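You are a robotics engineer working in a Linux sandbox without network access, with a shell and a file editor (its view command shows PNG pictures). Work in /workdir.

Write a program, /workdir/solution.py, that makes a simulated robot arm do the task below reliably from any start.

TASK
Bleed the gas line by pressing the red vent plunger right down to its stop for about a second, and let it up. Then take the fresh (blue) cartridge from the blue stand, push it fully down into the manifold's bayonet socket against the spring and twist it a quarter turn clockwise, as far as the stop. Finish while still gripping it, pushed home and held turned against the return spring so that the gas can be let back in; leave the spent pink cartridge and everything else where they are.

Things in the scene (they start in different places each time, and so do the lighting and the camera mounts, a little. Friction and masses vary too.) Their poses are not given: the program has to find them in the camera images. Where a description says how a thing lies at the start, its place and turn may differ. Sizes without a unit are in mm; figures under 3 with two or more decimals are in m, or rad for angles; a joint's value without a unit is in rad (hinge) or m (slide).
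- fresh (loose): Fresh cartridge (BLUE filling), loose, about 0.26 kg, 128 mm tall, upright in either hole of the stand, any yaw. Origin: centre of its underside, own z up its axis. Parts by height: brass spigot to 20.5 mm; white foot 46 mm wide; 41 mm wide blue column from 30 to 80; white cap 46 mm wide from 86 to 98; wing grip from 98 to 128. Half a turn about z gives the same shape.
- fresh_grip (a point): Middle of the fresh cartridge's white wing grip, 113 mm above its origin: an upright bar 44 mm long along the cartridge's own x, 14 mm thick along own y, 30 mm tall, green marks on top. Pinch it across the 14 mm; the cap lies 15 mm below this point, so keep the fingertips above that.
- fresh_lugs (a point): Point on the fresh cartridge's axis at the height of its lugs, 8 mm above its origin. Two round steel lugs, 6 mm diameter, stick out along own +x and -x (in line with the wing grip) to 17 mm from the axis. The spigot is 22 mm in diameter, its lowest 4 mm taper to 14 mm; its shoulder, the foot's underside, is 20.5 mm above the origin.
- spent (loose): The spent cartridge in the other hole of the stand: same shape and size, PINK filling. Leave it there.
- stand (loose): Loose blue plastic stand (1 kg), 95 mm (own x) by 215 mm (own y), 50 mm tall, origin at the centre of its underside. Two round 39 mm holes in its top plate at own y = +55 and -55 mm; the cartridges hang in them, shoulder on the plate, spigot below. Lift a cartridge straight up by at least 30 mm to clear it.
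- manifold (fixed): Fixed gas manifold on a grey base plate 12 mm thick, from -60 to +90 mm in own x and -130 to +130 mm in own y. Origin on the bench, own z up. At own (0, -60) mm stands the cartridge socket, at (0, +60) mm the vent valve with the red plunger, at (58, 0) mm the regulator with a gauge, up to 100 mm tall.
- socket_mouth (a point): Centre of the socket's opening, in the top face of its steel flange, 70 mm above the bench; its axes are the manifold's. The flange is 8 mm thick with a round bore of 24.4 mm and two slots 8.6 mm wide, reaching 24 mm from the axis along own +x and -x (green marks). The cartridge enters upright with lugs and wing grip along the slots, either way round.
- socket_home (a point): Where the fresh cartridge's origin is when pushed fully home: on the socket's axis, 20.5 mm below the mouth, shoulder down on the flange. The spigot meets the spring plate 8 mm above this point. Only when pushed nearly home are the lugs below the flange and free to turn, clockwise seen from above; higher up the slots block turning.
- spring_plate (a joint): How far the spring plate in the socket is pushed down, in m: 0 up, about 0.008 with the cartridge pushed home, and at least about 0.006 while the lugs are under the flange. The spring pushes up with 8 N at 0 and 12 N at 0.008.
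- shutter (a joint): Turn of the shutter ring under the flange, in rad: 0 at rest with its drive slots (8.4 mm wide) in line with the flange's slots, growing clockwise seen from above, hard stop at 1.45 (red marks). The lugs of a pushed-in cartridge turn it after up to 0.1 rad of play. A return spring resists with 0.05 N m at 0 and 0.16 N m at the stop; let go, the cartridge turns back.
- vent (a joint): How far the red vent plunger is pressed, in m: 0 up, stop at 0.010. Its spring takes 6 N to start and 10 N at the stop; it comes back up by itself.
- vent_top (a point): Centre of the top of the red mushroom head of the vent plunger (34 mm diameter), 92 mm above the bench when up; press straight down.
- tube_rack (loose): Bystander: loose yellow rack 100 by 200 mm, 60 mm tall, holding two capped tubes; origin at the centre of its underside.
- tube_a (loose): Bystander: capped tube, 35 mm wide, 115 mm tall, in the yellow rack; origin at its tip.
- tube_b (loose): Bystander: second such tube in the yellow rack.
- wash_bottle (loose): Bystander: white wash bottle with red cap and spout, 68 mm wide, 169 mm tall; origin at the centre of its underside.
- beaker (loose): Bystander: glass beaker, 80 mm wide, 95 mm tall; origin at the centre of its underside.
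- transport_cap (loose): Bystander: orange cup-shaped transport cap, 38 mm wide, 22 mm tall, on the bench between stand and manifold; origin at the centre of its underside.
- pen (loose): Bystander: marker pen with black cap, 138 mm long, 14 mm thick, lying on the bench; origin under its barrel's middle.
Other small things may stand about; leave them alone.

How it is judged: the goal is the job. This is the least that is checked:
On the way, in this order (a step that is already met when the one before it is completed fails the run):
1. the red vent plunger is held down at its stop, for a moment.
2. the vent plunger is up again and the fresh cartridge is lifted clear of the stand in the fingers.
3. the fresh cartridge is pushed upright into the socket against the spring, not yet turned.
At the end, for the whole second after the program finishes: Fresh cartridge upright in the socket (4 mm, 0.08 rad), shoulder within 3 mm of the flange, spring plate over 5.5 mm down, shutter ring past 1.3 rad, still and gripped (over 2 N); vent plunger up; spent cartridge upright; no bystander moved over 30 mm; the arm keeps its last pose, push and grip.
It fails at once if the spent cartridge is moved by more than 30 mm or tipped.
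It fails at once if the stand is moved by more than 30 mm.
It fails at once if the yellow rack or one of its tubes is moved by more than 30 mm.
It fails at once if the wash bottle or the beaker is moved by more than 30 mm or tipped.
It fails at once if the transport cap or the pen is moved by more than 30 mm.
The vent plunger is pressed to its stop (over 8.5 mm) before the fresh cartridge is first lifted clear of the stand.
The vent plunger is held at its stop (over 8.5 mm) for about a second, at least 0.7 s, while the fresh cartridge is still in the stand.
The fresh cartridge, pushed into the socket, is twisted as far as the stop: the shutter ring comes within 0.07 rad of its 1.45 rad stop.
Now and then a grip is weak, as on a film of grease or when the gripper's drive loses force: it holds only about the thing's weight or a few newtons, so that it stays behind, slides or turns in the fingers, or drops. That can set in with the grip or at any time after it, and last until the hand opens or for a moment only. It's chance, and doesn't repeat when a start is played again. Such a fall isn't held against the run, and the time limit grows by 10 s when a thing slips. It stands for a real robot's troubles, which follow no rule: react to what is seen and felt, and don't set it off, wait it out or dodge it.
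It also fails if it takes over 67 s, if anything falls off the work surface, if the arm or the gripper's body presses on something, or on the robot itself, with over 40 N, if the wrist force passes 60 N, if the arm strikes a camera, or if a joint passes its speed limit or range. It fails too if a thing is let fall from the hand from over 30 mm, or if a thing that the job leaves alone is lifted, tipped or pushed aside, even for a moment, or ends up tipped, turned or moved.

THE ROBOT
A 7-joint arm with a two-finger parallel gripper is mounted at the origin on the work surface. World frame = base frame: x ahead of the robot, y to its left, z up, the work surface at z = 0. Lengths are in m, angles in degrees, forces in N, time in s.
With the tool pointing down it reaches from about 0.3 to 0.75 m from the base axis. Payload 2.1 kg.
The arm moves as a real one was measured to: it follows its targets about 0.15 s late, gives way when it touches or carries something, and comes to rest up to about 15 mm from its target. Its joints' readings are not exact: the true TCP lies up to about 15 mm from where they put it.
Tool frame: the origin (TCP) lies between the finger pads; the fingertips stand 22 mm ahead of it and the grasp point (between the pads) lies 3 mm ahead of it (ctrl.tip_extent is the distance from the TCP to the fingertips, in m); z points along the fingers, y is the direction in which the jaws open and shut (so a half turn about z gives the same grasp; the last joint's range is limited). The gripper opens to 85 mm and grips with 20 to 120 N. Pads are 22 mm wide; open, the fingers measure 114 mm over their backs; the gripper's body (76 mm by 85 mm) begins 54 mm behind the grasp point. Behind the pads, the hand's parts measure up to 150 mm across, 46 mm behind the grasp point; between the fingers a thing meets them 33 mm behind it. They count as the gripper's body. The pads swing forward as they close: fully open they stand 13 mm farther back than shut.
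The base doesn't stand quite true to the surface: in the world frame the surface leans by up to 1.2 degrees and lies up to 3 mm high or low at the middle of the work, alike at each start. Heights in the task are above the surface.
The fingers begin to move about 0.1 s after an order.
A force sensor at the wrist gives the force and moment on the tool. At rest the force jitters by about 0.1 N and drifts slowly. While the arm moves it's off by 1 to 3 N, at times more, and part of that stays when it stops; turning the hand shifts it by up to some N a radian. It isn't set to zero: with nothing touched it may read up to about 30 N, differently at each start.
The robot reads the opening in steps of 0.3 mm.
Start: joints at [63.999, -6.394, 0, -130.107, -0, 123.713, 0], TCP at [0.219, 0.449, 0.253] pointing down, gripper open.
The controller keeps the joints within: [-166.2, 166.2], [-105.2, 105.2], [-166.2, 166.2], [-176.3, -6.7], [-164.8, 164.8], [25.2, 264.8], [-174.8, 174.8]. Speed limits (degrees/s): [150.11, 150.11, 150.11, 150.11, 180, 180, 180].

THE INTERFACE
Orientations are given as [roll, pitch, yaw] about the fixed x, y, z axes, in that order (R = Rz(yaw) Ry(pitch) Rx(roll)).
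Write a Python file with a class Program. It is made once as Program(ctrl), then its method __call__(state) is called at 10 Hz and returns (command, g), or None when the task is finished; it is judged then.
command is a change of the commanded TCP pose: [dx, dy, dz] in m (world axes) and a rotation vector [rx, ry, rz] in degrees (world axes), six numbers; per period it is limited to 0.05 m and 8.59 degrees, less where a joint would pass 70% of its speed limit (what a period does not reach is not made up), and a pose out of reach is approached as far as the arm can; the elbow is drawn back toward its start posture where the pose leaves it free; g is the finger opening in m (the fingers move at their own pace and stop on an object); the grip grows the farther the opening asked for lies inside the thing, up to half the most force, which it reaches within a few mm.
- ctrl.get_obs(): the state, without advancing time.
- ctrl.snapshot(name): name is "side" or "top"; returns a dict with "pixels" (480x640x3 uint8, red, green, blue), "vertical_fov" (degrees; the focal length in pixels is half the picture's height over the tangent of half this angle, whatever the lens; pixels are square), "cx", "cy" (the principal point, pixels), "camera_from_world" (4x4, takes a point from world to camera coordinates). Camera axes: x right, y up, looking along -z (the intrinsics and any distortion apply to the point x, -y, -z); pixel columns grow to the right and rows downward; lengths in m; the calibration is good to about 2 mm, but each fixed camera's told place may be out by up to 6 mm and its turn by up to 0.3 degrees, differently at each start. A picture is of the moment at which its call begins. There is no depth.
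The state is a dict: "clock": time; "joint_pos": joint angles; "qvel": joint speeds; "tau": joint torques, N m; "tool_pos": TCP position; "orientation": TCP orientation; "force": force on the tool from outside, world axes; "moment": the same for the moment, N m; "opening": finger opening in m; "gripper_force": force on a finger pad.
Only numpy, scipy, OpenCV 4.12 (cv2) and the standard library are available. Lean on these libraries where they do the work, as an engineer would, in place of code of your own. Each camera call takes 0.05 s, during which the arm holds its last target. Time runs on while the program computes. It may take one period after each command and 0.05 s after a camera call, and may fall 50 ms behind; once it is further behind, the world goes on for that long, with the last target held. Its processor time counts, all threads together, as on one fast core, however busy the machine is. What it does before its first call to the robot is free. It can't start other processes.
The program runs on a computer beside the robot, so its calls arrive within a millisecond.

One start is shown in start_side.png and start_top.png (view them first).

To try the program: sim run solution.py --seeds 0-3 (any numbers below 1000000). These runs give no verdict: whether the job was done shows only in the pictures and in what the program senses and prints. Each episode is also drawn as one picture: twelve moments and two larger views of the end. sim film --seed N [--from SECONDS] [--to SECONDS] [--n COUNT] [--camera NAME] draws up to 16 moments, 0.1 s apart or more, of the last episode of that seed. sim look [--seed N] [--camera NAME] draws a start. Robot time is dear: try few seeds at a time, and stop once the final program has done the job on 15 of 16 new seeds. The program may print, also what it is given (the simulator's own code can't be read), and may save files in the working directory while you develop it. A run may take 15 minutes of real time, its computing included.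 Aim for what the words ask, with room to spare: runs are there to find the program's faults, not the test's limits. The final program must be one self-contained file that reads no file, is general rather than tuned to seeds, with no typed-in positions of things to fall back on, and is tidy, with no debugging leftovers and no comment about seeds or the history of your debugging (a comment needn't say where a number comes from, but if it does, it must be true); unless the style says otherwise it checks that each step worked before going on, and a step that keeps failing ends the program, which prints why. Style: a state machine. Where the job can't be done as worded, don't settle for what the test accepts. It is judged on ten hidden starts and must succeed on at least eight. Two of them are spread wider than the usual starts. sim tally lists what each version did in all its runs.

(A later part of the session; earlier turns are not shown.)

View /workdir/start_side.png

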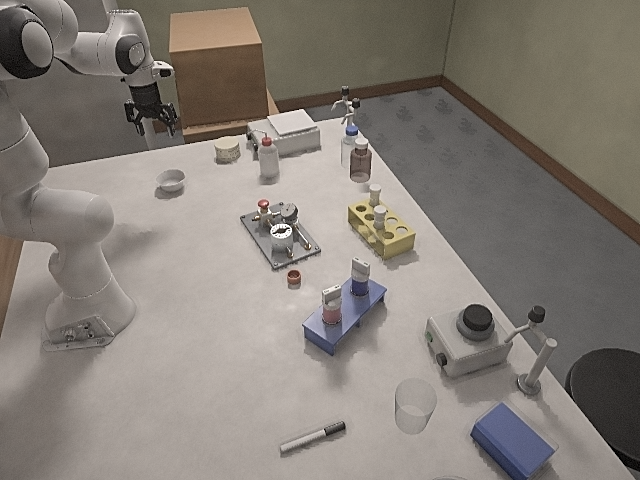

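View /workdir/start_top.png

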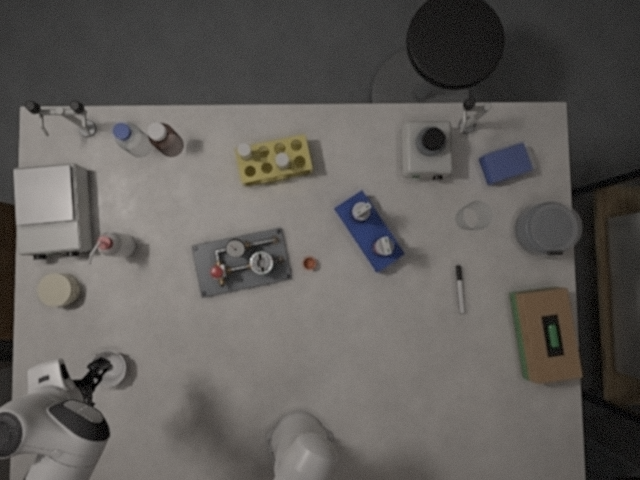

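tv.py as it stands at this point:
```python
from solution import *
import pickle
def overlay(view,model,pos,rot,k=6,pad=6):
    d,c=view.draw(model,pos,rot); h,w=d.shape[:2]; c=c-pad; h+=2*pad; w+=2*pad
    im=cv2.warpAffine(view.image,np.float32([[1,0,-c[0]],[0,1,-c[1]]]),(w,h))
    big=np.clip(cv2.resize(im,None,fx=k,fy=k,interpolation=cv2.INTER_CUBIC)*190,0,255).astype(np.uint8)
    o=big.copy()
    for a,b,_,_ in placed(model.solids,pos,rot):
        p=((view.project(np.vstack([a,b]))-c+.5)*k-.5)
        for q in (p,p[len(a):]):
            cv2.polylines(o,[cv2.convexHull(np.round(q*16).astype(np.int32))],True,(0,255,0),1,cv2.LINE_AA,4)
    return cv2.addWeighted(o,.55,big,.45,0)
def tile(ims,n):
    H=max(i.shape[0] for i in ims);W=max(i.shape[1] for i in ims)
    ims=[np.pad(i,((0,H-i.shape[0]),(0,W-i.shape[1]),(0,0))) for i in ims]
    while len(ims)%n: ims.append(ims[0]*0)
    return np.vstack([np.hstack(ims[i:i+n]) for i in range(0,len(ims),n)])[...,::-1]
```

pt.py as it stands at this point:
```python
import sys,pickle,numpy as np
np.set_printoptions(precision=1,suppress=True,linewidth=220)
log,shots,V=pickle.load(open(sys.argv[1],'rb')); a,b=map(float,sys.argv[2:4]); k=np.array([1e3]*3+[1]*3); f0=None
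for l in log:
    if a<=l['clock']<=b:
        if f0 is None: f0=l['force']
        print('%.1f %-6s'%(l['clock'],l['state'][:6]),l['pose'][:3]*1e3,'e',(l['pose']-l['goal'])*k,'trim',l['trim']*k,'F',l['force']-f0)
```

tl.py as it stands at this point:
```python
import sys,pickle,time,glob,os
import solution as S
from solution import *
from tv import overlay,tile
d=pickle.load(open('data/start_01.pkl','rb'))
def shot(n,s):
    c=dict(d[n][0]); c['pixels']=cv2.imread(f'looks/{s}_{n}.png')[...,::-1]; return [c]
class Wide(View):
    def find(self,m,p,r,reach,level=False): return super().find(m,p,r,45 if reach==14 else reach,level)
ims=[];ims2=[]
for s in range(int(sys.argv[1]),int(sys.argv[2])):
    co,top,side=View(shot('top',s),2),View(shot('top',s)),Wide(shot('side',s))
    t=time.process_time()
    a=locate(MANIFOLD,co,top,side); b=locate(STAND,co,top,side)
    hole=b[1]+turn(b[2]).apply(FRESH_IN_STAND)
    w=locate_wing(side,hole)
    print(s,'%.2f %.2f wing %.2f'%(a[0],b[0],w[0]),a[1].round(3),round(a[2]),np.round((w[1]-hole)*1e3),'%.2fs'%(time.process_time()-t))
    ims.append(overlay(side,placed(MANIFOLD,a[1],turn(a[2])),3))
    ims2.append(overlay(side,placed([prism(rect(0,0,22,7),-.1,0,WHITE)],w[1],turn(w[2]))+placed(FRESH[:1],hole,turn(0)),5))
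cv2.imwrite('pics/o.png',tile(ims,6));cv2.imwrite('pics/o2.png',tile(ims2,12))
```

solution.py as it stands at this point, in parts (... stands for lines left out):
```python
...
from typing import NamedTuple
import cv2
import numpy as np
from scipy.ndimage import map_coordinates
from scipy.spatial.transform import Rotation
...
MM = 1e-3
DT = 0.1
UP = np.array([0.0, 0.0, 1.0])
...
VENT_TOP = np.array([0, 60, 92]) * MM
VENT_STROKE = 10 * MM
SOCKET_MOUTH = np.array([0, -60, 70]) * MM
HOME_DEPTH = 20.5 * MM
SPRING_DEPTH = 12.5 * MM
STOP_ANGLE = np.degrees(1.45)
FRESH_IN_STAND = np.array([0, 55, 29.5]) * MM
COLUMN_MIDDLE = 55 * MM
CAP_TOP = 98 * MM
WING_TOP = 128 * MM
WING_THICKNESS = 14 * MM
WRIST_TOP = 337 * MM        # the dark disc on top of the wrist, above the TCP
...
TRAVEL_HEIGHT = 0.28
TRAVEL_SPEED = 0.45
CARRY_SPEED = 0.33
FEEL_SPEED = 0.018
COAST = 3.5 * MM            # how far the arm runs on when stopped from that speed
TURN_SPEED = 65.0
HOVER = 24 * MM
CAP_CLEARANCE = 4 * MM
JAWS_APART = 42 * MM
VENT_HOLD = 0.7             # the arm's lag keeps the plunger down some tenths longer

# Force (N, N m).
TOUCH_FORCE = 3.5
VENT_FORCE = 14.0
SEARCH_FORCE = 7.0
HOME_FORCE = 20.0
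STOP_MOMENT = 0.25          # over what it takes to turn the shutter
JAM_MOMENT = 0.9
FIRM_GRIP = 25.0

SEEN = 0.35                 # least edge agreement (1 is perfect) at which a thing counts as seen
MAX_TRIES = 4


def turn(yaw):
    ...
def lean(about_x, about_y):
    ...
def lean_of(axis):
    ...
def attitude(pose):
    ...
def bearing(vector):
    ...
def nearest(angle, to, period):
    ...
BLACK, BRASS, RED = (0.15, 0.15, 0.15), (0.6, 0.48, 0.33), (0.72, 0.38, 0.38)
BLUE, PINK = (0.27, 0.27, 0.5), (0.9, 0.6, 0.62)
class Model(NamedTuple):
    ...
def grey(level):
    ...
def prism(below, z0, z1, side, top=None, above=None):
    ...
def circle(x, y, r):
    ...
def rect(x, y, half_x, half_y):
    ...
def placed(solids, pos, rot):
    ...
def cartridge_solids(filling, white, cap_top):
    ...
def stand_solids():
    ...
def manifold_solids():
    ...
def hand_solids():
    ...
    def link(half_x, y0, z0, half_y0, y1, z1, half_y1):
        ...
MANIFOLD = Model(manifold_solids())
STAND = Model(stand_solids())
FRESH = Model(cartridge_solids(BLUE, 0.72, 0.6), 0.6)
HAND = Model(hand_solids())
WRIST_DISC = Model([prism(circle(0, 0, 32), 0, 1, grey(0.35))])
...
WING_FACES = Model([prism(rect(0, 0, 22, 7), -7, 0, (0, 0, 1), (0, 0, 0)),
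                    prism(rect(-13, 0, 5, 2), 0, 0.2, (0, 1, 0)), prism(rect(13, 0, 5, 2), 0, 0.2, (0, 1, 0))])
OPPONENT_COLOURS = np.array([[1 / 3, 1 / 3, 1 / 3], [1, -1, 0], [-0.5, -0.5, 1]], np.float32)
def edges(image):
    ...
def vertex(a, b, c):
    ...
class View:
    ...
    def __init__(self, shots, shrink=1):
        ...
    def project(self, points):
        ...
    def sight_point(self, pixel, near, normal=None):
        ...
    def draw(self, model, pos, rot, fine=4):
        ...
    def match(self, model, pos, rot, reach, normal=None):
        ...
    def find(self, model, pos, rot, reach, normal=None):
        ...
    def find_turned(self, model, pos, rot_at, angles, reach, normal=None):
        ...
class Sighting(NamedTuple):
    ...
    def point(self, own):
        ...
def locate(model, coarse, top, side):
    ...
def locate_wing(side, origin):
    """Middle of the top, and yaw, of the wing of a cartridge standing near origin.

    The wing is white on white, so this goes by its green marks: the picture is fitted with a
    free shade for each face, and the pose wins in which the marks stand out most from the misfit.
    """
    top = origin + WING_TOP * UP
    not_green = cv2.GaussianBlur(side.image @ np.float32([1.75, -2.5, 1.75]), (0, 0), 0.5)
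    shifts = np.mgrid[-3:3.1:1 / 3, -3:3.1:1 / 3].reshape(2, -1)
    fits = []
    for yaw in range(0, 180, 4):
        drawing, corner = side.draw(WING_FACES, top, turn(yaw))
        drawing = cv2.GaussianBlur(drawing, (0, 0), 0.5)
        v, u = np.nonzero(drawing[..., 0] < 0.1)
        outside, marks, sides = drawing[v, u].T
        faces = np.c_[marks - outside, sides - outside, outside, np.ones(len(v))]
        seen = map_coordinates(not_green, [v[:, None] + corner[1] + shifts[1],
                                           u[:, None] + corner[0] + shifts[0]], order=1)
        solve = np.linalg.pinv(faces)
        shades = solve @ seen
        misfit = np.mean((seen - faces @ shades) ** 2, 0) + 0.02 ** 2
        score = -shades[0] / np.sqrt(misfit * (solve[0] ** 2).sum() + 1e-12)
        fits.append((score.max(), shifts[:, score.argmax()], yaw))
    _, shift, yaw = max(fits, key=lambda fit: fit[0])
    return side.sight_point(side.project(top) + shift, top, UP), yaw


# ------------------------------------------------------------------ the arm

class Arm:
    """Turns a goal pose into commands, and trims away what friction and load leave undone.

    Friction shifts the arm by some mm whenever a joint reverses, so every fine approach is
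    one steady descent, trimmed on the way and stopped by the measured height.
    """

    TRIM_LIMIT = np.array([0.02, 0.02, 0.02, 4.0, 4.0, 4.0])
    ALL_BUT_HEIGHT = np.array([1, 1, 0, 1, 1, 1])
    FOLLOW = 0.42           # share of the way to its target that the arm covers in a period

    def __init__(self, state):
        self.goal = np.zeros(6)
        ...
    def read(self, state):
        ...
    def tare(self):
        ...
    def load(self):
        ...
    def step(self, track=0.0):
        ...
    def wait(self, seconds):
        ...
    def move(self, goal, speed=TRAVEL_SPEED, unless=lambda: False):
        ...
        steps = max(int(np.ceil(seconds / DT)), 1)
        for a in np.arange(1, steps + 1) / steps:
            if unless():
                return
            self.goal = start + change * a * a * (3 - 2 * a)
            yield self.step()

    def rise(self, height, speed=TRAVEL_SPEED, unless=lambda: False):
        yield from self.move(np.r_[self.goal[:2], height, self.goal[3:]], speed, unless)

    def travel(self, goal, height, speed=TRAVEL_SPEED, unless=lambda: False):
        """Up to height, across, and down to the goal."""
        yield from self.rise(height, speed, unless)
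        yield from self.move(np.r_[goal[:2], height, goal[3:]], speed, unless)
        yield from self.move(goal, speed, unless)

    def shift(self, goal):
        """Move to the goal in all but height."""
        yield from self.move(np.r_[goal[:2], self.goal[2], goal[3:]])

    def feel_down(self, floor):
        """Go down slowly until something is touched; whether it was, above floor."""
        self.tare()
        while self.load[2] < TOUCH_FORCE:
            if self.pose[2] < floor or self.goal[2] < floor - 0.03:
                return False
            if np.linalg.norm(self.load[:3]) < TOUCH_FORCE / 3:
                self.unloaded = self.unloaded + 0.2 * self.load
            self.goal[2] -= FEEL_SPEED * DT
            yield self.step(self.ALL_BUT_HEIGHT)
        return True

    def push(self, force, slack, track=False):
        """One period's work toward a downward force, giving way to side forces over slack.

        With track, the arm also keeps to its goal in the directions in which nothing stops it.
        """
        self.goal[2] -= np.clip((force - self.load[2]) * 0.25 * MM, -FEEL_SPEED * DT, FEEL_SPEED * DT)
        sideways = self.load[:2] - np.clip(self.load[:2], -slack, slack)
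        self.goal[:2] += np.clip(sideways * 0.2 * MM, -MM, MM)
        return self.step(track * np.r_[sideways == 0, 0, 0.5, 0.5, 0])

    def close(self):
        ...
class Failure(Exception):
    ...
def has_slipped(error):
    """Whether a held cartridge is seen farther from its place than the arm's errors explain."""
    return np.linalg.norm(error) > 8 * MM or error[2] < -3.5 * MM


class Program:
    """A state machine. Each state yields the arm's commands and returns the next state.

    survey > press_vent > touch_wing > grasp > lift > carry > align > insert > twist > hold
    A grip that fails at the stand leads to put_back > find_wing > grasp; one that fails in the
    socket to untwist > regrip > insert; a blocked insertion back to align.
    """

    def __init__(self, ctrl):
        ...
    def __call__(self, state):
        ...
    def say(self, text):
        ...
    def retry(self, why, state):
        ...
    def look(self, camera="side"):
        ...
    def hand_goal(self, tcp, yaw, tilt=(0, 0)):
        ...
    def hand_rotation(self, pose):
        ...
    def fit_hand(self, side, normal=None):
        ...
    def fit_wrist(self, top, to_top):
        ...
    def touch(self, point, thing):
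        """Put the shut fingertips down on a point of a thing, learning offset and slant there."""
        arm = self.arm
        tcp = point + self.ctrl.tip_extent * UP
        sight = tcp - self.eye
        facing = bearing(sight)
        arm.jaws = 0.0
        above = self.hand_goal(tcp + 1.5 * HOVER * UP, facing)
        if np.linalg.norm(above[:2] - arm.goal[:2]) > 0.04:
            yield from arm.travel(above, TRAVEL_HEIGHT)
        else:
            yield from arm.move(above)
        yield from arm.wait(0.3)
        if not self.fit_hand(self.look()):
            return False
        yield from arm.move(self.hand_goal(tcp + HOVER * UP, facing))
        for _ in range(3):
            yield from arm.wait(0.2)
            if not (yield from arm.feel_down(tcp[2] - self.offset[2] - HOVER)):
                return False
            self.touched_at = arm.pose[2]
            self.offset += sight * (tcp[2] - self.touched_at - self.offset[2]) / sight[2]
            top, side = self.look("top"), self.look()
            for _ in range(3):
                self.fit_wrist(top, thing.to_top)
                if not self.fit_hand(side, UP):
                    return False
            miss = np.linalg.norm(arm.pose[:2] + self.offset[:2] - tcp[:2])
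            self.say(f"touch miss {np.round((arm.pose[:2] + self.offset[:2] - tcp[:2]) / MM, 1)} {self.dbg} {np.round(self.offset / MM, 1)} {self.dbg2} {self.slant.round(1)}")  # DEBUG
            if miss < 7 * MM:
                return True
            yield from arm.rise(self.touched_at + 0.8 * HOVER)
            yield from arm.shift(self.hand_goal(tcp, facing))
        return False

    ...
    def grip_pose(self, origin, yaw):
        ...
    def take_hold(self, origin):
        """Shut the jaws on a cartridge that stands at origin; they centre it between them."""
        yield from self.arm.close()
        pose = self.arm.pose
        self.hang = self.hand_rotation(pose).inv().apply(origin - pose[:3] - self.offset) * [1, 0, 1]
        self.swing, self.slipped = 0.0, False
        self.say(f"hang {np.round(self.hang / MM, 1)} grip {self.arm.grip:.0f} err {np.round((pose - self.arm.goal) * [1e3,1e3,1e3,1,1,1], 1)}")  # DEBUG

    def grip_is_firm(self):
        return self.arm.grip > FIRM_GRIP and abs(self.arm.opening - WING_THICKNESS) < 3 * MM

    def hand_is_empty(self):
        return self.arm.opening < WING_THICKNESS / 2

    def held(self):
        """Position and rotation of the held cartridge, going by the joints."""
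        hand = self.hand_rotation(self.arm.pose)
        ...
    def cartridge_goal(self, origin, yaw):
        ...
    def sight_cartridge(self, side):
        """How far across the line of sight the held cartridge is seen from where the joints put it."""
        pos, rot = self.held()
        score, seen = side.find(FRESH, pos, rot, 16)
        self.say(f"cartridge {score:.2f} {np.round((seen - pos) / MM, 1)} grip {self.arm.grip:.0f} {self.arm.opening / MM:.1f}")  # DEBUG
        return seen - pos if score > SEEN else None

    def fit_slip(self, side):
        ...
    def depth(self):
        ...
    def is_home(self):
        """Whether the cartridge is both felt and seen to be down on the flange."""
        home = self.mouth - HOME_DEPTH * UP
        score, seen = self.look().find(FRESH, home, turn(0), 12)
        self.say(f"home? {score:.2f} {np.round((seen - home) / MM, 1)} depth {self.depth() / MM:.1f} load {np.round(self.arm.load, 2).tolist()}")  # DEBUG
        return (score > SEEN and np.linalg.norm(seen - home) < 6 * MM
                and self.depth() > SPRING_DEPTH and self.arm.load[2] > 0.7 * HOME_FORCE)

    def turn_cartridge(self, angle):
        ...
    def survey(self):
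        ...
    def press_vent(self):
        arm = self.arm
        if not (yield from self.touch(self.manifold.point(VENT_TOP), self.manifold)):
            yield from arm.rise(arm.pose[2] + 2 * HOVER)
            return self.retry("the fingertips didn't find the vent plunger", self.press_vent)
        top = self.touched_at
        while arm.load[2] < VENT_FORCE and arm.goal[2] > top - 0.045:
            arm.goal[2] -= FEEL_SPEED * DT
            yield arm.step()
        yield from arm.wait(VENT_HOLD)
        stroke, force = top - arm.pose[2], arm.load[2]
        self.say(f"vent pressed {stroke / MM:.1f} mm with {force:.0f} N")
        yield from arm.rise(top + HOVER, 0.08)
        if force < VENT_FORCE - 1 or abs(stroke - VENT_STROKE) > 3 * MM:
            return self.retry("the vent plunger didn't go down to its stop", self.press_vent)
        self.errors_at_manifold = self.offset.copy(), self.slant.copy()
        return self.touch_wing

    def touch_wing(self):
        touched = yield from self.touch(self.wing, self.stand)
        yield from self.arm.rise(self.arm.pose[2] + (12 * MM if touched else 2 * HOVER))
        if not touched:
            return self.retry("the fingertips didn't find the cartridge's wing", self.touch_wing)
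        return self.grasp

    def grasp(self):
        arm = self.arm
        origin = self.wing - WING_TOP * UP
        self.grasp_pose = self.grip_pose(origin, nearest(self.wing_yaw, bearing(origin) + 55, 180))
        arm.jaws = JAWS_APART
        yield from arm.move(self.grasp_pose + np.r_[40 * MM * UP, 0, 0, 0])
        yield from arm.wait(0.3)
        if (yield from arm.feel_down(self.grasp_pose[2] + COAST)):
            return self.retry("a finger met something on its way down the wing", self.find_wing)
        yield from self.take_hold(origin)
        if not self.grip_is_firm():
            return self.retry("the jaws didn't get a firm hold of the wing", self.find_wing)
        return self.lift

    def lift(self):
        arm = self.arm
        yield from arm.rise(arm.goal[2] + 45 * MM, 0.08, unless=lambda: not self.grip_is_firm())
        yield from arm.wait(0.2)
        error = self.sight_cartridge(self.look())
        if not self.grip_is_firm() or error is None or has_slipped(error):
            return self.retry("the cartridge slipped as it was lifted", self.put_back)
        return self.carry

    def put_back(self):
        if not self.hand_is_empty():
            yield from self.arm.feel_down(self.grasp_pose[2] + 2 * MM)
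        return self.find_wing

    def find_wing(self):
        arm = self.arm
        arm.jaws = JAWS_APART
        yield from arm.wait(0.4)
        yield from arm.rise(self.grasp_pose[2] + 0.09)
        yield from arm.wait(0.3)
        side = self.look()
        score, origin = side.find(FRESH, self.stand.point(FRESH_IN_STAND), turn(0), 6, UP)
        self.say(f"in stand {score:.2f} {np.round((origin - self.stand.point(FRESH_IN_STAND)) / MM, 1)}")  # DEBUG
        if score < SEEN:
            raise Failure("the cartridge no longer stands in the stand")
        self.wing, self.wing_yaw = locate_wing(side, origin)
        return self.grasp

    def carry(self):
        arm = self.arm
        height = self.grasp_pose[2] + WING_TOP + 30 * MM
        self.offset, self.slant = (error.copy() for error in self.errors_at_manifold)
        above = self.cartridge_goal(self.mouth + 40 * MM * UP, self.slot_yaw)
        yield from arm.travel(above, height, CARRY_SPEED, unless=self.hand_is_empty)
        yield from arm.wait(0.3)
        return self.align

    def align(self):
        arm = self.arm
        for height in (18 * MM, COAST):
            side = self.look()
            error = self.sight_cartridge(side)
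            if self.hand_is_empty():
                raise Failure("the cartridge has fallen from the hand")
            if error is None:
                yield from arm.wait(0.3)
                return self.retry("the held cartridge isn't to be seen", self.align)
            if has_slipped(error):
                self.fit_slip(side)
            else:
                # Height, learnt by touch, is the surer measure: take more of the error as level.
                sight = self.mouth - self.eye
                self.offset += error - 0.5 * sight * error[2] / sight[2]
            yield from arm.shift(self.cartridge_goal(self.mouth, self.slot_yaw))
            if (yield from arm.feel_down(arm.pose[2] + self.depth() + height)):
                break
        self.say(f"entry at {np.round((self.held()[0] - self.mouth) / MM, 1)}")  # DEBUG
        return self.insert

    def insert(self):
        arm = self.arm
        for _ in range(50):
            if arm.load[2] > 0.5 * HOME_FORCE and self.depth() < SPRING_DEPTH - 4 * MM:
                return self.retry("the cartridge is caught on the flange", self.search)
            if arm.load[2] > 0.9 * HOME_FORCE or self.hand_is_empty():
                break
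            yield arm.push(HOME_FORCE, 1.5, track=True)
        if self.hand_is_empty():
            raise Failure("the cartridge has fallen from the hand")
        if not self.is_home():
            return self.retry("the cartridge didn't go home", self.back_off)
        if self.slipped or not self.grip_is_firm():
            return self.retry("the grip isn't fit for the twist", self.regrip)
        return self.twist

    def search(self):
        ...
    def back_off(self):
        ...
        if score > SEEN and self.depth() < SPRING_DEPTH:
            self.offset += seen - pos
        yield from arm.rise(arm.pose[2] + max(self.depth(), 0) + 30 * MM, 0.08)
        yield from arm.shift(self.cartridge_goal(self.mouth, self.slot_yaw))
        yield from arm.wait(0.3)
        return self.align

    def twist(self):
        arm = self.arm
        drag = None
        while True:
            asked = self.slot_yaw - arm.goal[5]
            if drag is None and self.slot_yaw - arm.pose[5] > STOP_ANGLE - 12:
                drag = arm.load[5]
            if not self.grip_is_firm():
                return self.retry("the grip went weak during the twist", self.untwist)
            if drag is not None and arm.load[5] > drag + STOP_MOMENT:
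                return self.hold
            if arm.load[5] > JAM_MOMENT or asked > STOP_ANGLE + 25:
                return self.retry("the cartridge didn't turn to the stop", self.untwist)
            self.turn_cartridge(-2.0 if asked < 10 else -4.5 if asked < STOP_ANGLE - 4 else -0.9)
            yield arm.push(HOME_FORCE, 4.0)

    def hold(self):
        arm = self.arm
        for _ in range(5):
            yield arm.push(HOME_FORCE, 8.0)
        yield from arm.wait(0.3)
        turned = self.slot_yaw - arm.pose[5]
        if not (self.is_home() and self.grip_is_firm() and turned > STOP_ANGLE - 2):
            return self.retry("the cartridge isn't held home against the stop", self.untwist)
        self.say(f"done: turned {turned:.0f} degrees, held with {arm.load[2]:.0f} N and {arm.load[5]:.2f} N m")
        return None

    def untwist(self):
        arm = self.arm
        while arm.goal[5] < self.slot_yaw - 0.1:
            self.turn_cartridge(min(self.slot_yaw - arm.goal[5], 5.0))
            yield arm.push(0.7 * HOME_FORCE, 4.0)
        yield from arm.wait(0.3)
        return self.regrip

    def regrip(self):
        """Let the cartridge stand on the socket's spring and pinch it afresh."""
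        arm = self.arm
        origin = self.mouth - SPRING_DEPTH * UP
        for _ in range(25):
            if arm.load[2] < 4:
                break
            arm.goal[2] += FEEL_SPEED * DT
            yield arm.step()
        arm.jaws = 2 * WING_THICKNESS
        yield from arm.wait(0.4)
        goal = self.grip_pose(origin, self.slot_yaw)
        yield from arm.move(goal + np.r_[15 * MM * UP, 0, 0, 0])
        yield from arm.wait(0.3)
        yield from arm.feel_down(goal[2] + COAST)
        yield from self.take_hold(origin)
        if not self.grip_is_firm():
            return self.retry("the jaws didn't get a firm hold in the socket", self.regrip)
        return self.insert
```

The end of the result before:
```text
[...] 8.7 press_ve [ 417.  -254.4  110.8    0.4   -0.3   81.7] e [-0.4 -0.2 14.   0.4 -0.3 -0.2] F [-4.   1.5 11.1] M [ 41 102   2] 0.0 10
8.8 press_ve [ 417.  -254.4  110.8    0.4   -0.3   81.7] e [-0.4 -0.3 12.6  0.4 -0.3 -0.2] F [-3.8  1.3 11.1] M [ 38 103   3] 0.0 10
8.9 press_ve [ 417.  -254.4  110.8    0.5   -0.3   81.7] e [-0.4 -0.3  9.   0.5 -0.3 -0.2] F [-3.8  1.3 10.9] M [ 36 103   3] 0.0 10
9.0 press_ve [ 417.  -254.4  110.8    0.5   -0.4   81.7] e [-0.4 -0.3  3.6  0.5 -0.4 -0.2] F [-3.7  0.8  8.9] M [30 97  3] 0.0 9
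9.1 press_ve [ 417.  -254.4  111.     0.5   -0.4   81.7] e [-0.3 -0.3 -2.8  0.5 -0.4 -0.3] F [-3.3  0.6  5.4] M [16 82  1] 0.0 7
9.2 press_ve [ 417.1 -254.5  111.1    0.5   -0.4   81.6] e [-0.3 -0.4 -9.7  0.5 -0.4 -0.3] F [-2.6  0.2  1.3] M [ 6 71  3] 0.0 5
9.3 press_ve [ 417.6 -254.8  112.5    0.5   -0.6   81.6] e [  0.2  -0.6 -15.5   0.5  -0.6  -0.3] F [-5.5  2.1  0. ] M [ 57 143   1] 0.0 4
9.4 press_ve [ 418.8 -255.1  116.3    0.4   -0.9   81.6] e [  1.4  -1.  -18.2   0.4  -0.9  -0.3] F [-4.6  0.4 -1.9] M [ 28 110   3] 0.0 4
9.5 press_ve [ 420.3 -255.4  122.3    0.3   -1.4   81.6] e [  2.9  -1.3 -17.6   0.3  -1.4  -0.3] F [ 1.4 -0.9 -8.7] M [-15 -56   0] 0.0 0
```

```bash
cd /workdir; python3 - <<'E'
from tv import *
import glob
np.set_printoptions(precision=1,suppress=True,linewidth=200)
for f in sorted(glob.glob('data/run_*.pkl')):
    log,shots,V=pickle.load(open(f,'rb'))
    if 'stand' not in V: continue
    I=[i for i,l in enumerate(log) if l['state']=='lift']; L=log[I[0]:I[0]+14]
    G=[l for l in log[:I[0]] if l['state']=='grasp'][-8:]
    F=np.array([l['force']-G[0]['force'] for l in L]); D=np.array([l['pose']-L[0]['pose'] for l in L])*1e3
    FG=np.array([l['force']-G[0]['force'] for l in G])
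    k=np.argmax(D[:,2]>12); st=Sighting(*V['stand'])
    S=[s for s in shots if s['cam']=='side']; M=Model(STAND.solids[:1]+STAND.solids[6:])
    a,b=[View([s]).find(M,st.pos,turn(st.yaw),4,UP)[1] for s in (S[0],S[-1])]
    print(f[9:-4].ljust(8),'closeF',np.abs(FG).max(0),'lift minFz %.1f'%F[:,2].min(),'lat',np.abs(F[:,:2]).max(0),'drift@12',D[k,:2],D[k,3:5]/1e3,'stand moved',(b-a)[:2]*1e3,'wing',V['wing_yaw'],'wing-hole',(V['wing']-st.point(FRESH_IN_STAND))[:2]*1e3)
E
python3 pt.py data/run_2482411.pkl 24.3 26.4
```

```text
1064326  closeF [0.8 0.4 1.6] lift minFz -4.1 lat [0.7 0.5] drift@12 [5.5 2.2] [ 0.5 -1.3] stand moved [0.6 0.5] wing 116 wing-hole [0.2 3.8]
123884   closeF [0.3 0.4 2.8] lift minFz -4.0 lat [0.8 1.4] drift@12 [ 6.3 -1.1] [-0.7 -1.5] stand moved [0.1 0. ] wing 84 wing-hole [1.  0.6]
1305332  closeF [0.6 0.3 1.6] lift minFz -5.2 lat [1.  0.8] drift@12 [4.3 1.1] [ 0.4 -1.3] stand moved [ 1.2 -1.1] wing 68 wing-hole [3.5 2.3]
1365689  closeF [0.3 0.6 1. ] lift minFz -3.7 lat [2.4 0.7] drift@12 [3.8 0.1] [ 0.1 -1.3] stand moved [20.9  9.9] wing 56 wing-hole [1.2 1.1]
1674412  closeF [1.2 0.9 2.1] lift minFz -3.9 lat [1.8 0.8] drift@12 [ 4.3 -3.3] [-0.7 -1.3] stand moved [ 0.3 -0.1] wing 40 wing-hole [ 1.4 -0.4]
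192994   closeF [0.5 0.2 1.4] lift minFz -3.9 lat [1.1 1.3] drift@12 [ 4.1 -0.2] [-0.2 -1.1] stand moved [ 1. -0.] wing 104 wing-hole [0.5 1.1]
2092304  closeF [0.9 2.6 2.5] lift minFz -4.4 lat [2.7 0.4] drift@12 [2.6 3. ] [ 0.6 -1.1] stand moved [ 0.8 -0.3] wing 0 wing-hole [0.4 1.6]
2304707  closeF [1.5 0.6 1.2] lift minFz -4.6 lat [2.3 0.2] drift@12 [2.1 0.8] [ 0.1 -0.9] stand moved [ 2.9 -5.1] wing 152 wing-hole [2.1 3.9]
2482411  closeF [0.3 0.4 1.1] lift minFz -4.3 lat [2.2 0.5] drift@12 [ 4.1 -1.4] [-0.4 -1.4] stand moved [ 1.7 -1.1] wing 172 wing-hole [ 0.7 -0.2]
2509595  closeF [0.5 0.6 1.6] lift minFz -4.2 lat [0.8 1.5] drift@12 [4.7 2.2] [ 0.7 -1.3] stand moved [-0.8  6.1] wing 92 wing-hole [1.6 4.8]
3800417  closeF [1.8 1.5 5.1] lift minFz -5.0 lat [2.3 0.7] drift@12 [ 4.4 -3.7] [-0.9 -1.2] stand moved [ 0.  -0.4] wing 48 wing-hole [1.1 1.3]
5795457  closeF [1.4 0.3 1.2] lift minFz -3.2 lat [2.  1.5] drift@12 [ 2.7 -1.6] [-0.6 -1. ] stand moved [ 0.6 -0.9] wing 104 wing-hole [1.5 0.4]
692061   closeF [0.6 2.6 3.5] lift minFz -3.8 lat [2.3 0.4] drift@12 [2.1 2.3] [ 0.5 -0.7] stand moved [1.1 2.1] wing 8 wing-hole [ 0.9 -0.4]
24.3 grasp  [ 600.2 -209.8  165.3] e [ 2.3 -0.9  5.9 -0.   0.1 -0. ] trim [ 2.2 -2.   0.4 -0.9 -0.6 -1. ] F [0. 0. 0.]
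24.4 grasp  [ 600.  -209.8  163.5] e [ 2.2 -0.9  3.5 -0.   0.1 -0. ] trim [ 2.2 -2.   0.4 -0.9 -0.6 -1. ] F [-0.4 -0.3 -0.1]
24.5 grasp  [ 599.3 -209.6  161.6] e [ 1.5 -0.7  1.6 -0.   0.1 -0. ] trim [ 2.2 -2.   0.4 -0.9 -0.6 -1. ] F [-0.2 -0.2 -0.4]
24.6 grasp  [ 598.9 -209.4  160.5] e [ 1.1 -0.5  0.6 -0.   0.1 -0. ] trim [ 2.2 -2.   0.4 -0.9 -0.6 -1. ] F [-0.2  0.2 -0.4]
24.7 grasp  [ 599.1 -209.4  160.6] e [ 1.3 -0.5  0.6 -0.   0.  -0. ] trim [ 2.2 -2.   0.4 -0.9 -0.6 -1. ] F [-0.2 -0.2 -0.3]
24.8 grasp  [ 599.2 -209.4  160.6] e [ 1.4 -0.5  0.6 -0.   0.  -0. ] trim [ 2.2 -2.   0.4 -0.9 -0.6 -1. ] F [-0.2 -0.3 -0.1]
24.9 grasp  [ 599.3 -209.3  160.6] e [ 1.5 -0.4  0.6 -0.  -0.  -0. ] trim [ 2.2 -2.   0.4 -0.9 -0.6 -1. ] F [-0.  -0.3 -1.1]
25.0 grasp  [ 599.5 -209.5  160.7] e [ 1.7 -0.5  0.7 -0.1 -0.1 -0. ] trim [ 2.2 -2.   0.4 -0.9 -0.6 -1. ] F [-0.4 -0.   0.7]
25.1 grasp  [ 599.5 -209.5  160.7] e [ 1.7 -0.5  0.7 -0.1 -0.1 -0. ] trim [ 2.2 -2.   0.4 -0.9 -0.6 -1. ] F [-0.2  0.1  1. ]
25.2 lift   [ 599.5 -209.5  160.7] e [ 1.7 -0.6 -0.8 -0.1 -0.1 -0. ] trim [ 2.2 -2.   0.4 -0.9 -0.6 -1. ] F [-0.3  0.1  1.3]
25.3 lift   [ 599.5 -209.5  160.7] e [ 1.7 -0.5 -5.  -0.1 -0.1 -0. ] trim [ 2.2 -2.   0.4 -0.9 -0.6 -1. ] F [-0.4  0.1  1.7]
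25.4 lift   [ 599.5 -209.5  160.7] e [  1.7  -0.5 -11.   -0.1  -0.1   0. ] trim [ 2.2 -2.   0.4 -0.9 -0.6 -1. ] F [-0.3  0.   1.7]
25.5 lift   [ 599.6 -209.5  160.8] e [  1.8  -0.6 -17.9  -0.1  -0.1   0. ] trim [ 2.2 -2.   0.4 -0.9 -0.6 -1. ] F [-0.4 -0.  -2.1]
25.6 lift   [ 599.8 -209.6  161.6] e [  2.   -0.7 -24.6  -0.1  -0.1   0. ] trim [ 2.2 -2.   0.4 -0.9 -0.6 -1. ] F [-0.7 -0.3 -4.1]
25.7 lift   [ 601.3 -210.   165.6] e [  3.4  -1.1 -27.7  -0.2  -0.5   0. ] trim [ 2.2 -2.   0.4 -0.9 -0.6 -1. ] F [-2.5  0.  -4.4]
25.8 lift   [ 602.4 -210.6  172.2] e [  4.6  -1.7 -27.1  -0.4  -1.    0.1] trim [ 2.2 -2.   0.4 -0.9 -0.6 -1. ] F [-1.1  0.2 -3.6]
25.9 lift   [ 603.6 -210.9  180.6] e [  5.8  -2.  -22.8  -0.5  -1.5   0.1] trim [ 2.2 -2.   0.4 -0.9 -0.6 -1. ] F [ 0.2 -0.6 -3.6]
26.0 lift   [ 605.2 -210.9  189.4] e [  7.4  -2.  -15.6  -0.6  -1.9   0.1] trim [ 2.2 -2.   0.4 -0.9 -0.6 -1. ] F [-0.2 -0.4 -2.6]
26.1 lift   [ 605.2 -210.6  195.6] e [ 7.4 -1.7 -9.4 -0.6 -2.   0.1] trim [ 2.2 -2.   0.4 -0.9 -0.6 -1. ] F [-0.1 -0.3 -3. ]
26.2 lift   [ 604.7 -210.5  198.4] e [ 6.9 -1.6 -6.6 -0.6 -1.9  0.1] trim [ 2.2 -2.   0.4 -0.9 -0.6 -1. ] F [-0.1 -0.  -2.9]
26.3 carry  [ 604.3 -210.5  198.6] e [  6.5  -1.6 -10.3  -0.5  -1.9   0.1] trim [ 2.2 -2.   0.4 -0.9 -0.6 -1. ] F [-0.3  0.  -4.1]
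```

```bash
cd /workdir; python3 - <<'E'
from tv import *
import glob
np.set_printoptions(precision=1,suppress=True,linewidth=200)
R=[]
for f in sorted(glob.glob('data/run_*.pkl')):
    log,shots,V=pickle.load(open(f,'rb'))
    I=[i for i,l in enumerate(log) if l['state']=='lift']; a=log[I[0]]; b=log[I[0]+11]
    u=a['pose'][:2]/np.linalg.norm(a['pose'][:2]); t=np.array([-u[1],u[0]])
    e=lambda l:l['pose']-l['goal']; d=e(b)-e(a)
    R.append([np.linalg.norm(a['pose'][:2])*1e3,d[:2]@u*1e3,d[:2]@t*1e3,d[2]*1e3,d[3:5]@t,d[3:5]@u])
print('reach radial tang z lean_t lean_r'); print(np.array(sorted(R)))
E
```

```text
reach radial tang z lean_t lean_r
[[483.4   5.2  -0.3  -9.7  -1.9  -0.3]
 [510.4   5.   -0.1  -9.7  -1.9  -0.2]
 [513.3   4.9  -0.2  -9.6  -1.8  -0. ]
 [522.2   5.6   0.5  -9.3  -1.9   0. ]
 [545.1   5.2   0.8  -5.5  -1.9   0.1]
 [552.7   5.3  -0.1  -9.6  -1.9  -0.2]
 [563.4   4.4  -0.2  -7.5  -1.9  -0.2]
 [624.6   5.9   0.7  -9.4  -1.9   0.1]
 [627.    5.8   0.6  -9.8  -1.9   0.1]
 [635.1   4.8   0.6  -9.5  -1.9   0.1]
 [661.    4.4   0.   -6.9  -2.    0. ]
 [668.    5.7  -0.4  -8.9  -1.9  -0.2]
 [669.5   5.5   0.7  -9.   -1.9   0.1]
 [695.    6.    0.   -8.   -1.8   0. ]]
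```

```bash
cd /workdir; python3 - <<'E'
s=open('solution.py').read()
def rep(a,b):
    global s
    assert s.count(a)==1,(s.count(a),a); s=s.replace(a,b)
def between(a,b,new):
    global s
    i=s.index(a); j=s.index(b,i); s=s[:i]+new+s[j:]
rep("np.array([0.02, 0.02, 0.02, 4.0, 4.0, 4.0])","np.array([0.03, 0.03, 0.03, 5.0, 5.0, 5.0])")
between("    def rise(self","    def shift",'''    def rise(self, height, speed=TRAVEL_SPEED, unless=lambda: False):
        yield from self.move(self.above(self.goal, height), speed, unless)

    def travel(self, goal, height, speed=TRAVEL_SPEED, unless=lambda: False):
        """Up to height, across, and down to the goal."""
        yield from self.rise(height, speed, unless)
        yield from self.move(self.above(goal, height), speed, unless)
        yield from self.move(goal, speed, unless)

    @staticmethod
    def above(pose, height):
        """The pose at another height, drawn in toward the base if the elbow would be stretched there."""
        reach = 0.088 + np.sqrt(0.69 ** 2 - (height - 0.075) ** 2)
        inward = min(1.0, reach / np.linalg.norm(pose[:2])) if height > 0.25 else 1.0
        return np.r_[pose[:2] * inward, height, pose[3:]]

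''')
rep("    def push(self",'''    def ease_up(self, distance, unless=lambda: False):
        """After a descent, go slowly and dead straight up.

        Left alone, the reversing joints would lag by 9 mm, swing the TCP 5 mm outward and lean
        the hand 1.8 degrees (measured on this arm), so that much is put in beforehand.
        """
        x, y = self.pose[:2] / np.linalg.norm(self.pose[:2])
        reversal = np.array([-5 * MM * x, -5 * MM * y, 9 * MM, -1.8 * y, 1.8 * x, 0])
        start = self.pose[2]
        self.trim += reversal
        while self.pose[2] < start + distance and self.goal[2] < start + distance + 0.03 and not unless():
            self.goal[2] += FEEL_SPEED * DT
            yield self.step(self.ALL_BUT_HEIGHT)
        self.trim -= reversal
        self.goal[2] = self.expected[2] = self.goal[2] + reversal[2]

    def push(self''')
between("    def touch_wing","    def grasp",'''    def touch_wing(self):
        arm = self.arm
        if not (yield from self.touch(self.wing, self.stand)):
            yield from arm.rise(arm.pose[2] + 2 * HOVER)
            return self.retry("the fingertips didn't find the cartridge's wing", self.touch_wing)
        yield from arm.ease_up(3 * MM)
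        return self.grasp

''')
rep("            yield from arm.rise(self.touched_at + 0.8 * HOVER)\n","            yield from arm.ease_up(1 * MM)\n            yield from arm.rise(self.touched_at + 0.8 * HOVER)\n")
between("    def lift","    def put_back",'''    def lift(self):
        """The lugs hang under the stand's plate and have only 2.5 mm to spare in its hole."""
        arm = self.arm
        yield from arm.ease_up(SPRING_DEPTH + 5 * MM, unless=self.grip_is_weak)
        yield from arm.rise(self.grasp_pose[2] + 50 * MM, 0.08, unless=self.grip_is_weak)
        yield from arm.wait(0.2)
        if self.grip_is_weak() or has_slipped(self.sight_cartridge(self.look())):
            return self.retry("the cartridge slipped as it was lifted", self.put_back)
        return self.carry

''')
rep("SPRING_DEPTH + 5 * MM, unless","18 * MM, unless")
between("    def grip_is_firm","    def hand_is_empty",'''    def grip_is_weak(self):
        return self.arm.grip < FIRM_GRIP or abs(self.arm.opening - WING_THICKNESS) > 3 * MM

''')
s=s.replace("not self.grip_is_firm()","self.grip_is_weak()")
rep("if not (self.is_home() and self.grip_is_firm() and turned > STOP_ANGLE - 2):","if not self.is_home() or self.grip_is_weak() or turned < STOP_ANGLE - 2:")
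rep('''from where the joints put it."""
        pos, rot = self.held()
        score, seen = side.find(FRESH, pos, rot, 16)
''','''from where the joints put it."""
        pos, rot = self.held()
        score, seen = side.find(FRESH, pos, rot, 16)
        if score < SEEN:
            self.say("the held cartridge isn't to be seen: going by feel")
''')
rep("return seen - pos if score > SEEN else None","return seen - pos if score >= SEEN else np.zeros(3)")
between("            side = self.look()\n            error = self.sight_cartridge(side)","            if has_slipped(error):\n                self.fit",'''            side = self.look()
            if self.hand_is_empty():
                return self.retry("the cartridge has fallen from the hand", self.find_in_socket)
            error = self.sight_cartridge(side)
''')
rep('''            raise Failure("the cartridge has fallen from the hand")
        if not self.is_home''','''            return self.retry("the cartridge has fallen from the hand", self.find_in_socket)
        if not self.is_home''')
rep('''        self.offset, self.slant = (error.copy()''','''        yield from arm.rise(height, CARRY_SPEED, unless=self.hand_is_empty)
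        if self.hand_is_empty():
            return self.retry("the cartridge has fallen from the hand", self.find_wing)
        self.offset, self.slant = (error.copy()''')
rep('''        score, origin = side.find(FRESH, self.stand.point(FRESH_IN_STAND), turn(0), 6, UP)
        self.say(f"in stand {score:.2f} {np.round((origin - self.stand.point(FRESH_IN_STAND)) / MM, 1)}")  # DEBUG
        if score < SEEN:
            raise Failure("the cartridge no longer stands in the stand")
''','''        origin = self.stand.point(FRESH_IN_STAND)
        if side.match(FRESH, origin, turn(0), 4)[0] < SEEN:
            raise Failure("the cartridge has fallen over, and can't be stood up again")
''')
between("    def twist","    def hold",'''    def twist(self):
        """Quickly most of the way, then slowly until the moment climbs at the stop."""
        arm = self.arm
        moments = []
        while True:
            asked, turned = self.slot_yaw - arm.goal[5], self.slot_yaw - arm.pose[5]
            moments.append(arm.load[5])
            if self.grip_is_weak():
                return self.retry("the grip went weak during the twist", self.untwist)
            if turned > STOP_ANGLE - 5 and moments[-1] > min(moments[-5:]) + STOP_MOMENT:
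                return self.hold
            if moments[-1] > JAM_MOMENT or asked > STOP_ANGLE + 25:
                return self.retry("the cartridge didn't turn to the stop", self.untwist)
            self.turn_cartridge(-2.0 if asked < 10 else -4.5 if asked < STOP_ANGLE - 4 else -0.9)
            yield arm.push(HOME_FORCE, 4.0)

''')
rep("STOP_MOMENT = 0.25          # over what it takes to turn the shutter","STOP_MOMENT = 0.22          # the climb in the moment that marks the stop")
rep("JAM_MOMENT = 0.9","JAM_MOMENT = 1.1")
between("    def regrip","        yield from self.take_hold(origin)\n        if self.grip_is_weak():\n            return self.retry(\"the jaws didn't get a firm hold in",'''    def find_in_socket(self):
        arm = self.arm
        yield from arm.wait(0.6)
        origin = self.mouth - SPRING_DEPTH * UP
        score, seen = self.look().find(FRESH, origin, turn(0), 8)
        self.say(f"in socket {score:.2f} {np.round((seen - origin) / MM, 1)}")  # DEBUG
        if score < SEEN or np.linalg.norm(seen - origin) > 7 * MM:
            raise Failure("the cartridge has fallen over, and can't be stood up again")
        return self.regrip

    def regrip(self):
        """Let the cartridge stand on the socket's spring and pinch it afresh."""
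        arm = self.arm
        origin = self.mouth - SPRING_DEPTH * UP
        goal = self.grip_pose(origin, self.slot_yaw)
        if arm.load[2] > TOUCH_FORCE:
            yield from arm.ease_up(HOME_DEPTH - SPRING_DEPTH, unless=lambda: arm.load[2] < TOUCH_FORCE)
        arm.jaws = 2 * WING_THICKNESS
        yield from arm.wait(0.4)
        yield from arm.move(arm.above(goal, max(arm.pose[2], goal[2] + 15 * MM)))
        yield from arm.wait(0.3)
        yield from arm.feel_down(goal[2] + COAST)
''')
rep('''        return (score > SEEN and np.linalg.norm(seen - home) < 6 * MM
                and self.depth() > SPRING_DEPTH and self.arm.load[2] > 0.7 * HOME_FORCE)''','''        seen_elsewhere = score > SEEN and np.linalg.norm(seen - home) > 6 * MM
        return not seen_elsewhere and self.depth() > SPRING_DEPTH and self.arm.load[2] > 0.7 * HOME_FORCE''')
rep("Whether the cartridge is both felt and seen to be down on the flange.","Whether the cartridge is felt to be down on the flange, and not seen to be elsewhere.")
open('solution.py','w').write(s)
E
python3 - <<'E'
from tv import *
import glob
# presence test: full hole at the start, empty hole at the first look over the socket
for f in sorted(glob.glob('data/run_*.pkl')):
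    log,shots,V=pickle.load(open(f,'rb'))
    if 'stand' not in V: continue
    o=Sighting(*V['stand']).point(FRESH_IN_STAND); S=[s for s in shots if s['cam']=='side']
    g=lambda n:View([[s for s in S if s['state']==n][0]])
    print(f,*['%.2f'%g(n).match(FRESH,o,turn(0),4)[0] for n in ('survey','touch_wing','align')],'| empty socket %.2f'%g('survey').find(FRESH,V['mouth']-SPRING_DEPTH*UP,turn(0),8)[0])
E
for s in $(seq 48 147); do for c in side top; do f=$(sim look --seed $s --camera $c | sed 's/picture: //'); mv $f looks/${s}_$c.png; done; done
cat > tl.py <<'E'
from tv import *
d=pickle.load(open('data/start_01.pkl','rb'))
def shot(n,s):
    c=dict(d[n][0]); c['pixels']=cv2.imread(f'looks/{s}_{n}.png')[...,::-1]; return [c]
class Wide(View):
    def find(self,m,p,r,reach,n=None): return super().find(m,p,r,45 if reach==14 else reach,n)
R=[];ims=[]
for s in range(148):
    v=View(shot('top',s),2),View(shot('top',s)),Wide(shot('side',s))
    a,b=locate(MANIFOLD,*v),locate(STAND,*v); h=b.point(FRESH_IN_STAND); w,y=locate_wing(v[2],h)
    R.append([s,a.score,b.score,np.linalg.norm((a.to_top-b.to_top)),np.linalg.norm(a.point(SOCKET_MOUTH)[:2]),np.linalg.norm(a.point(VENT_TOP)[:2]),np.linalg.norm(h[:2]),v[2].match(FRESH,h,turn(0),4)[0]])
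    if s>=48: ims.append(overlay(v[2],Model([prism(rect(0,0,22,7),-.1,0,BLACK),prism(circle(0,0,1),-90,-89,BLACK)]),w,turn(y),4,1))
R=np.array(R); np.set_printoptions(precision=2,suppress=True)
print(R.min(0),R.max(0),sep='\n')
for j in (1,2,7): print(j,R[np.argsort(R[:,j])[:5]][:,[0,j]].tolist())
for j in (3,4,5,6): print(j,R[np.argsort(-R[:,j])[:4]][:,[0,j]].round(3).tolist())
cv2.imwrite('pics/o2.png',tile(ims,17))
E
python3 tl.py
```

View /workdir/pics/o2.png

```text
data/run_1064326.pkl 0.71 0.69 0.13 | empty socket 0.14
data/run_123884.pkl 0.59 0.60 0.02 | empty socket 0.30
data/run_1305332.pkl 0.65 0.66 0.35 | empty socket 0.24
data/run_1365689.pkl 0.43 0.44 0.08 | empty socket 0.29
data/run_1674412.pkl 0.28 0.28 0.03 | empty socket 0.21
data/run_192994.pkl 0.66 0.64 0.33 | empty socket 0.40
data/run_2092304.pkl 0.83 0.84 0.35 | empty socket 0.22
data/run_2304707.pkl 0.64 0.65 0.11 | empty socket 0.19
data/run_2482411.pkl 0.55 0.56 0.09 | empty socket 0.22
data/run_2509595.pkl 0.51 0.54 0.15 | empty socket 0.28
data/run_3800417.pkl 0.60 0.60 0.03 | empty socket 0.28
data/run_5795457.pkl 0.48 0.50 0.01 | empty socket 0.31
data/run_692061.pkl 0.76 0.75 0.24 | empty socket 0.27
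[0.   0.59 0.48 0.   0.41 0.43 0.41 0.19]
[147.     0.85   0.79   0.04   0.75   0.72   0.73   0.86]
1 [[129.0, 0.5891734510660172], [33.0, 0.6136898994445801], [37.0, 0.6193340718746185], [82.0, 0.626861646771431], [89.0, 0.628820925951004]]
2 [[13.0, 0.47980739176273346], [71.0, 0.5046779662370682], [32.0, 0.5083070546388626], [130.0, 0.5270251035690308], [142.0, 0.5275468975305557]]
7 [[101.0, 0.185639426112175], [10.0, 0.2643040716648102], [32.0, 0.34229233860969543], [85.0, 0.36365044116973877], [74.0, 0.3665822148323059]]
3 [[26.0, 0.039], [42.0, 0.039], [118.0, 0.033], [64.0, 0.033]]
4 [[20.0, 0.746], [1.0, 0.701], [24.0, 0.694], [95.0, 0.689]]
5 [[10.0, 0.721], [139.0, 0.708], [104.0, 0.708], [48.0, 0.707]]
6 [[109.0, 0.731], [139.0, 0.717], [126.0, 0.695], [58.0, 0.693]]
```

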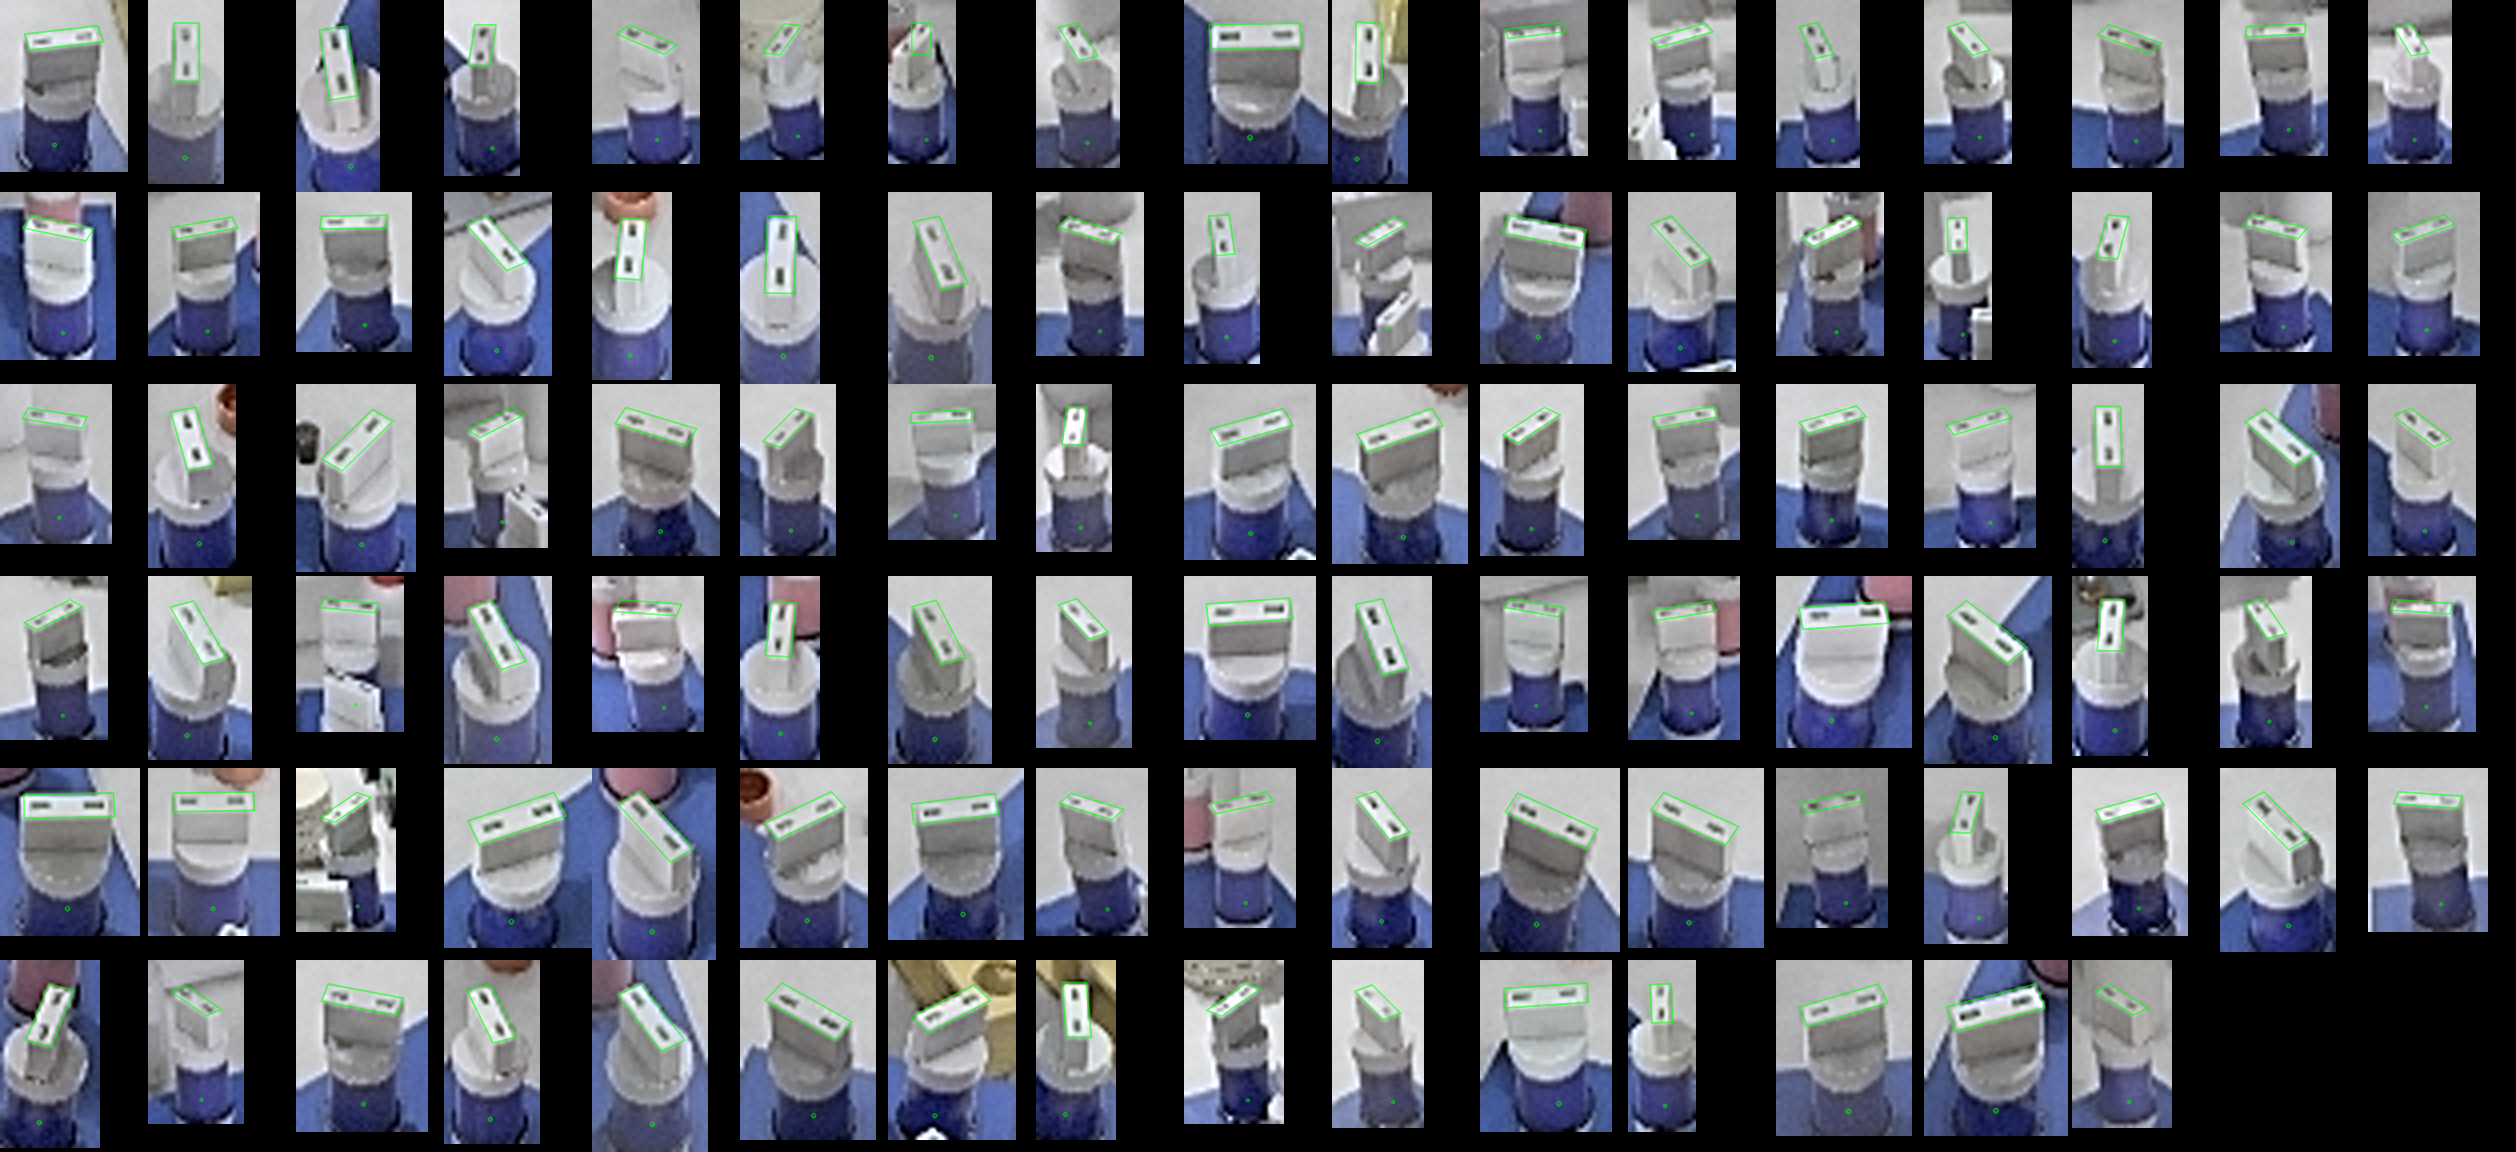

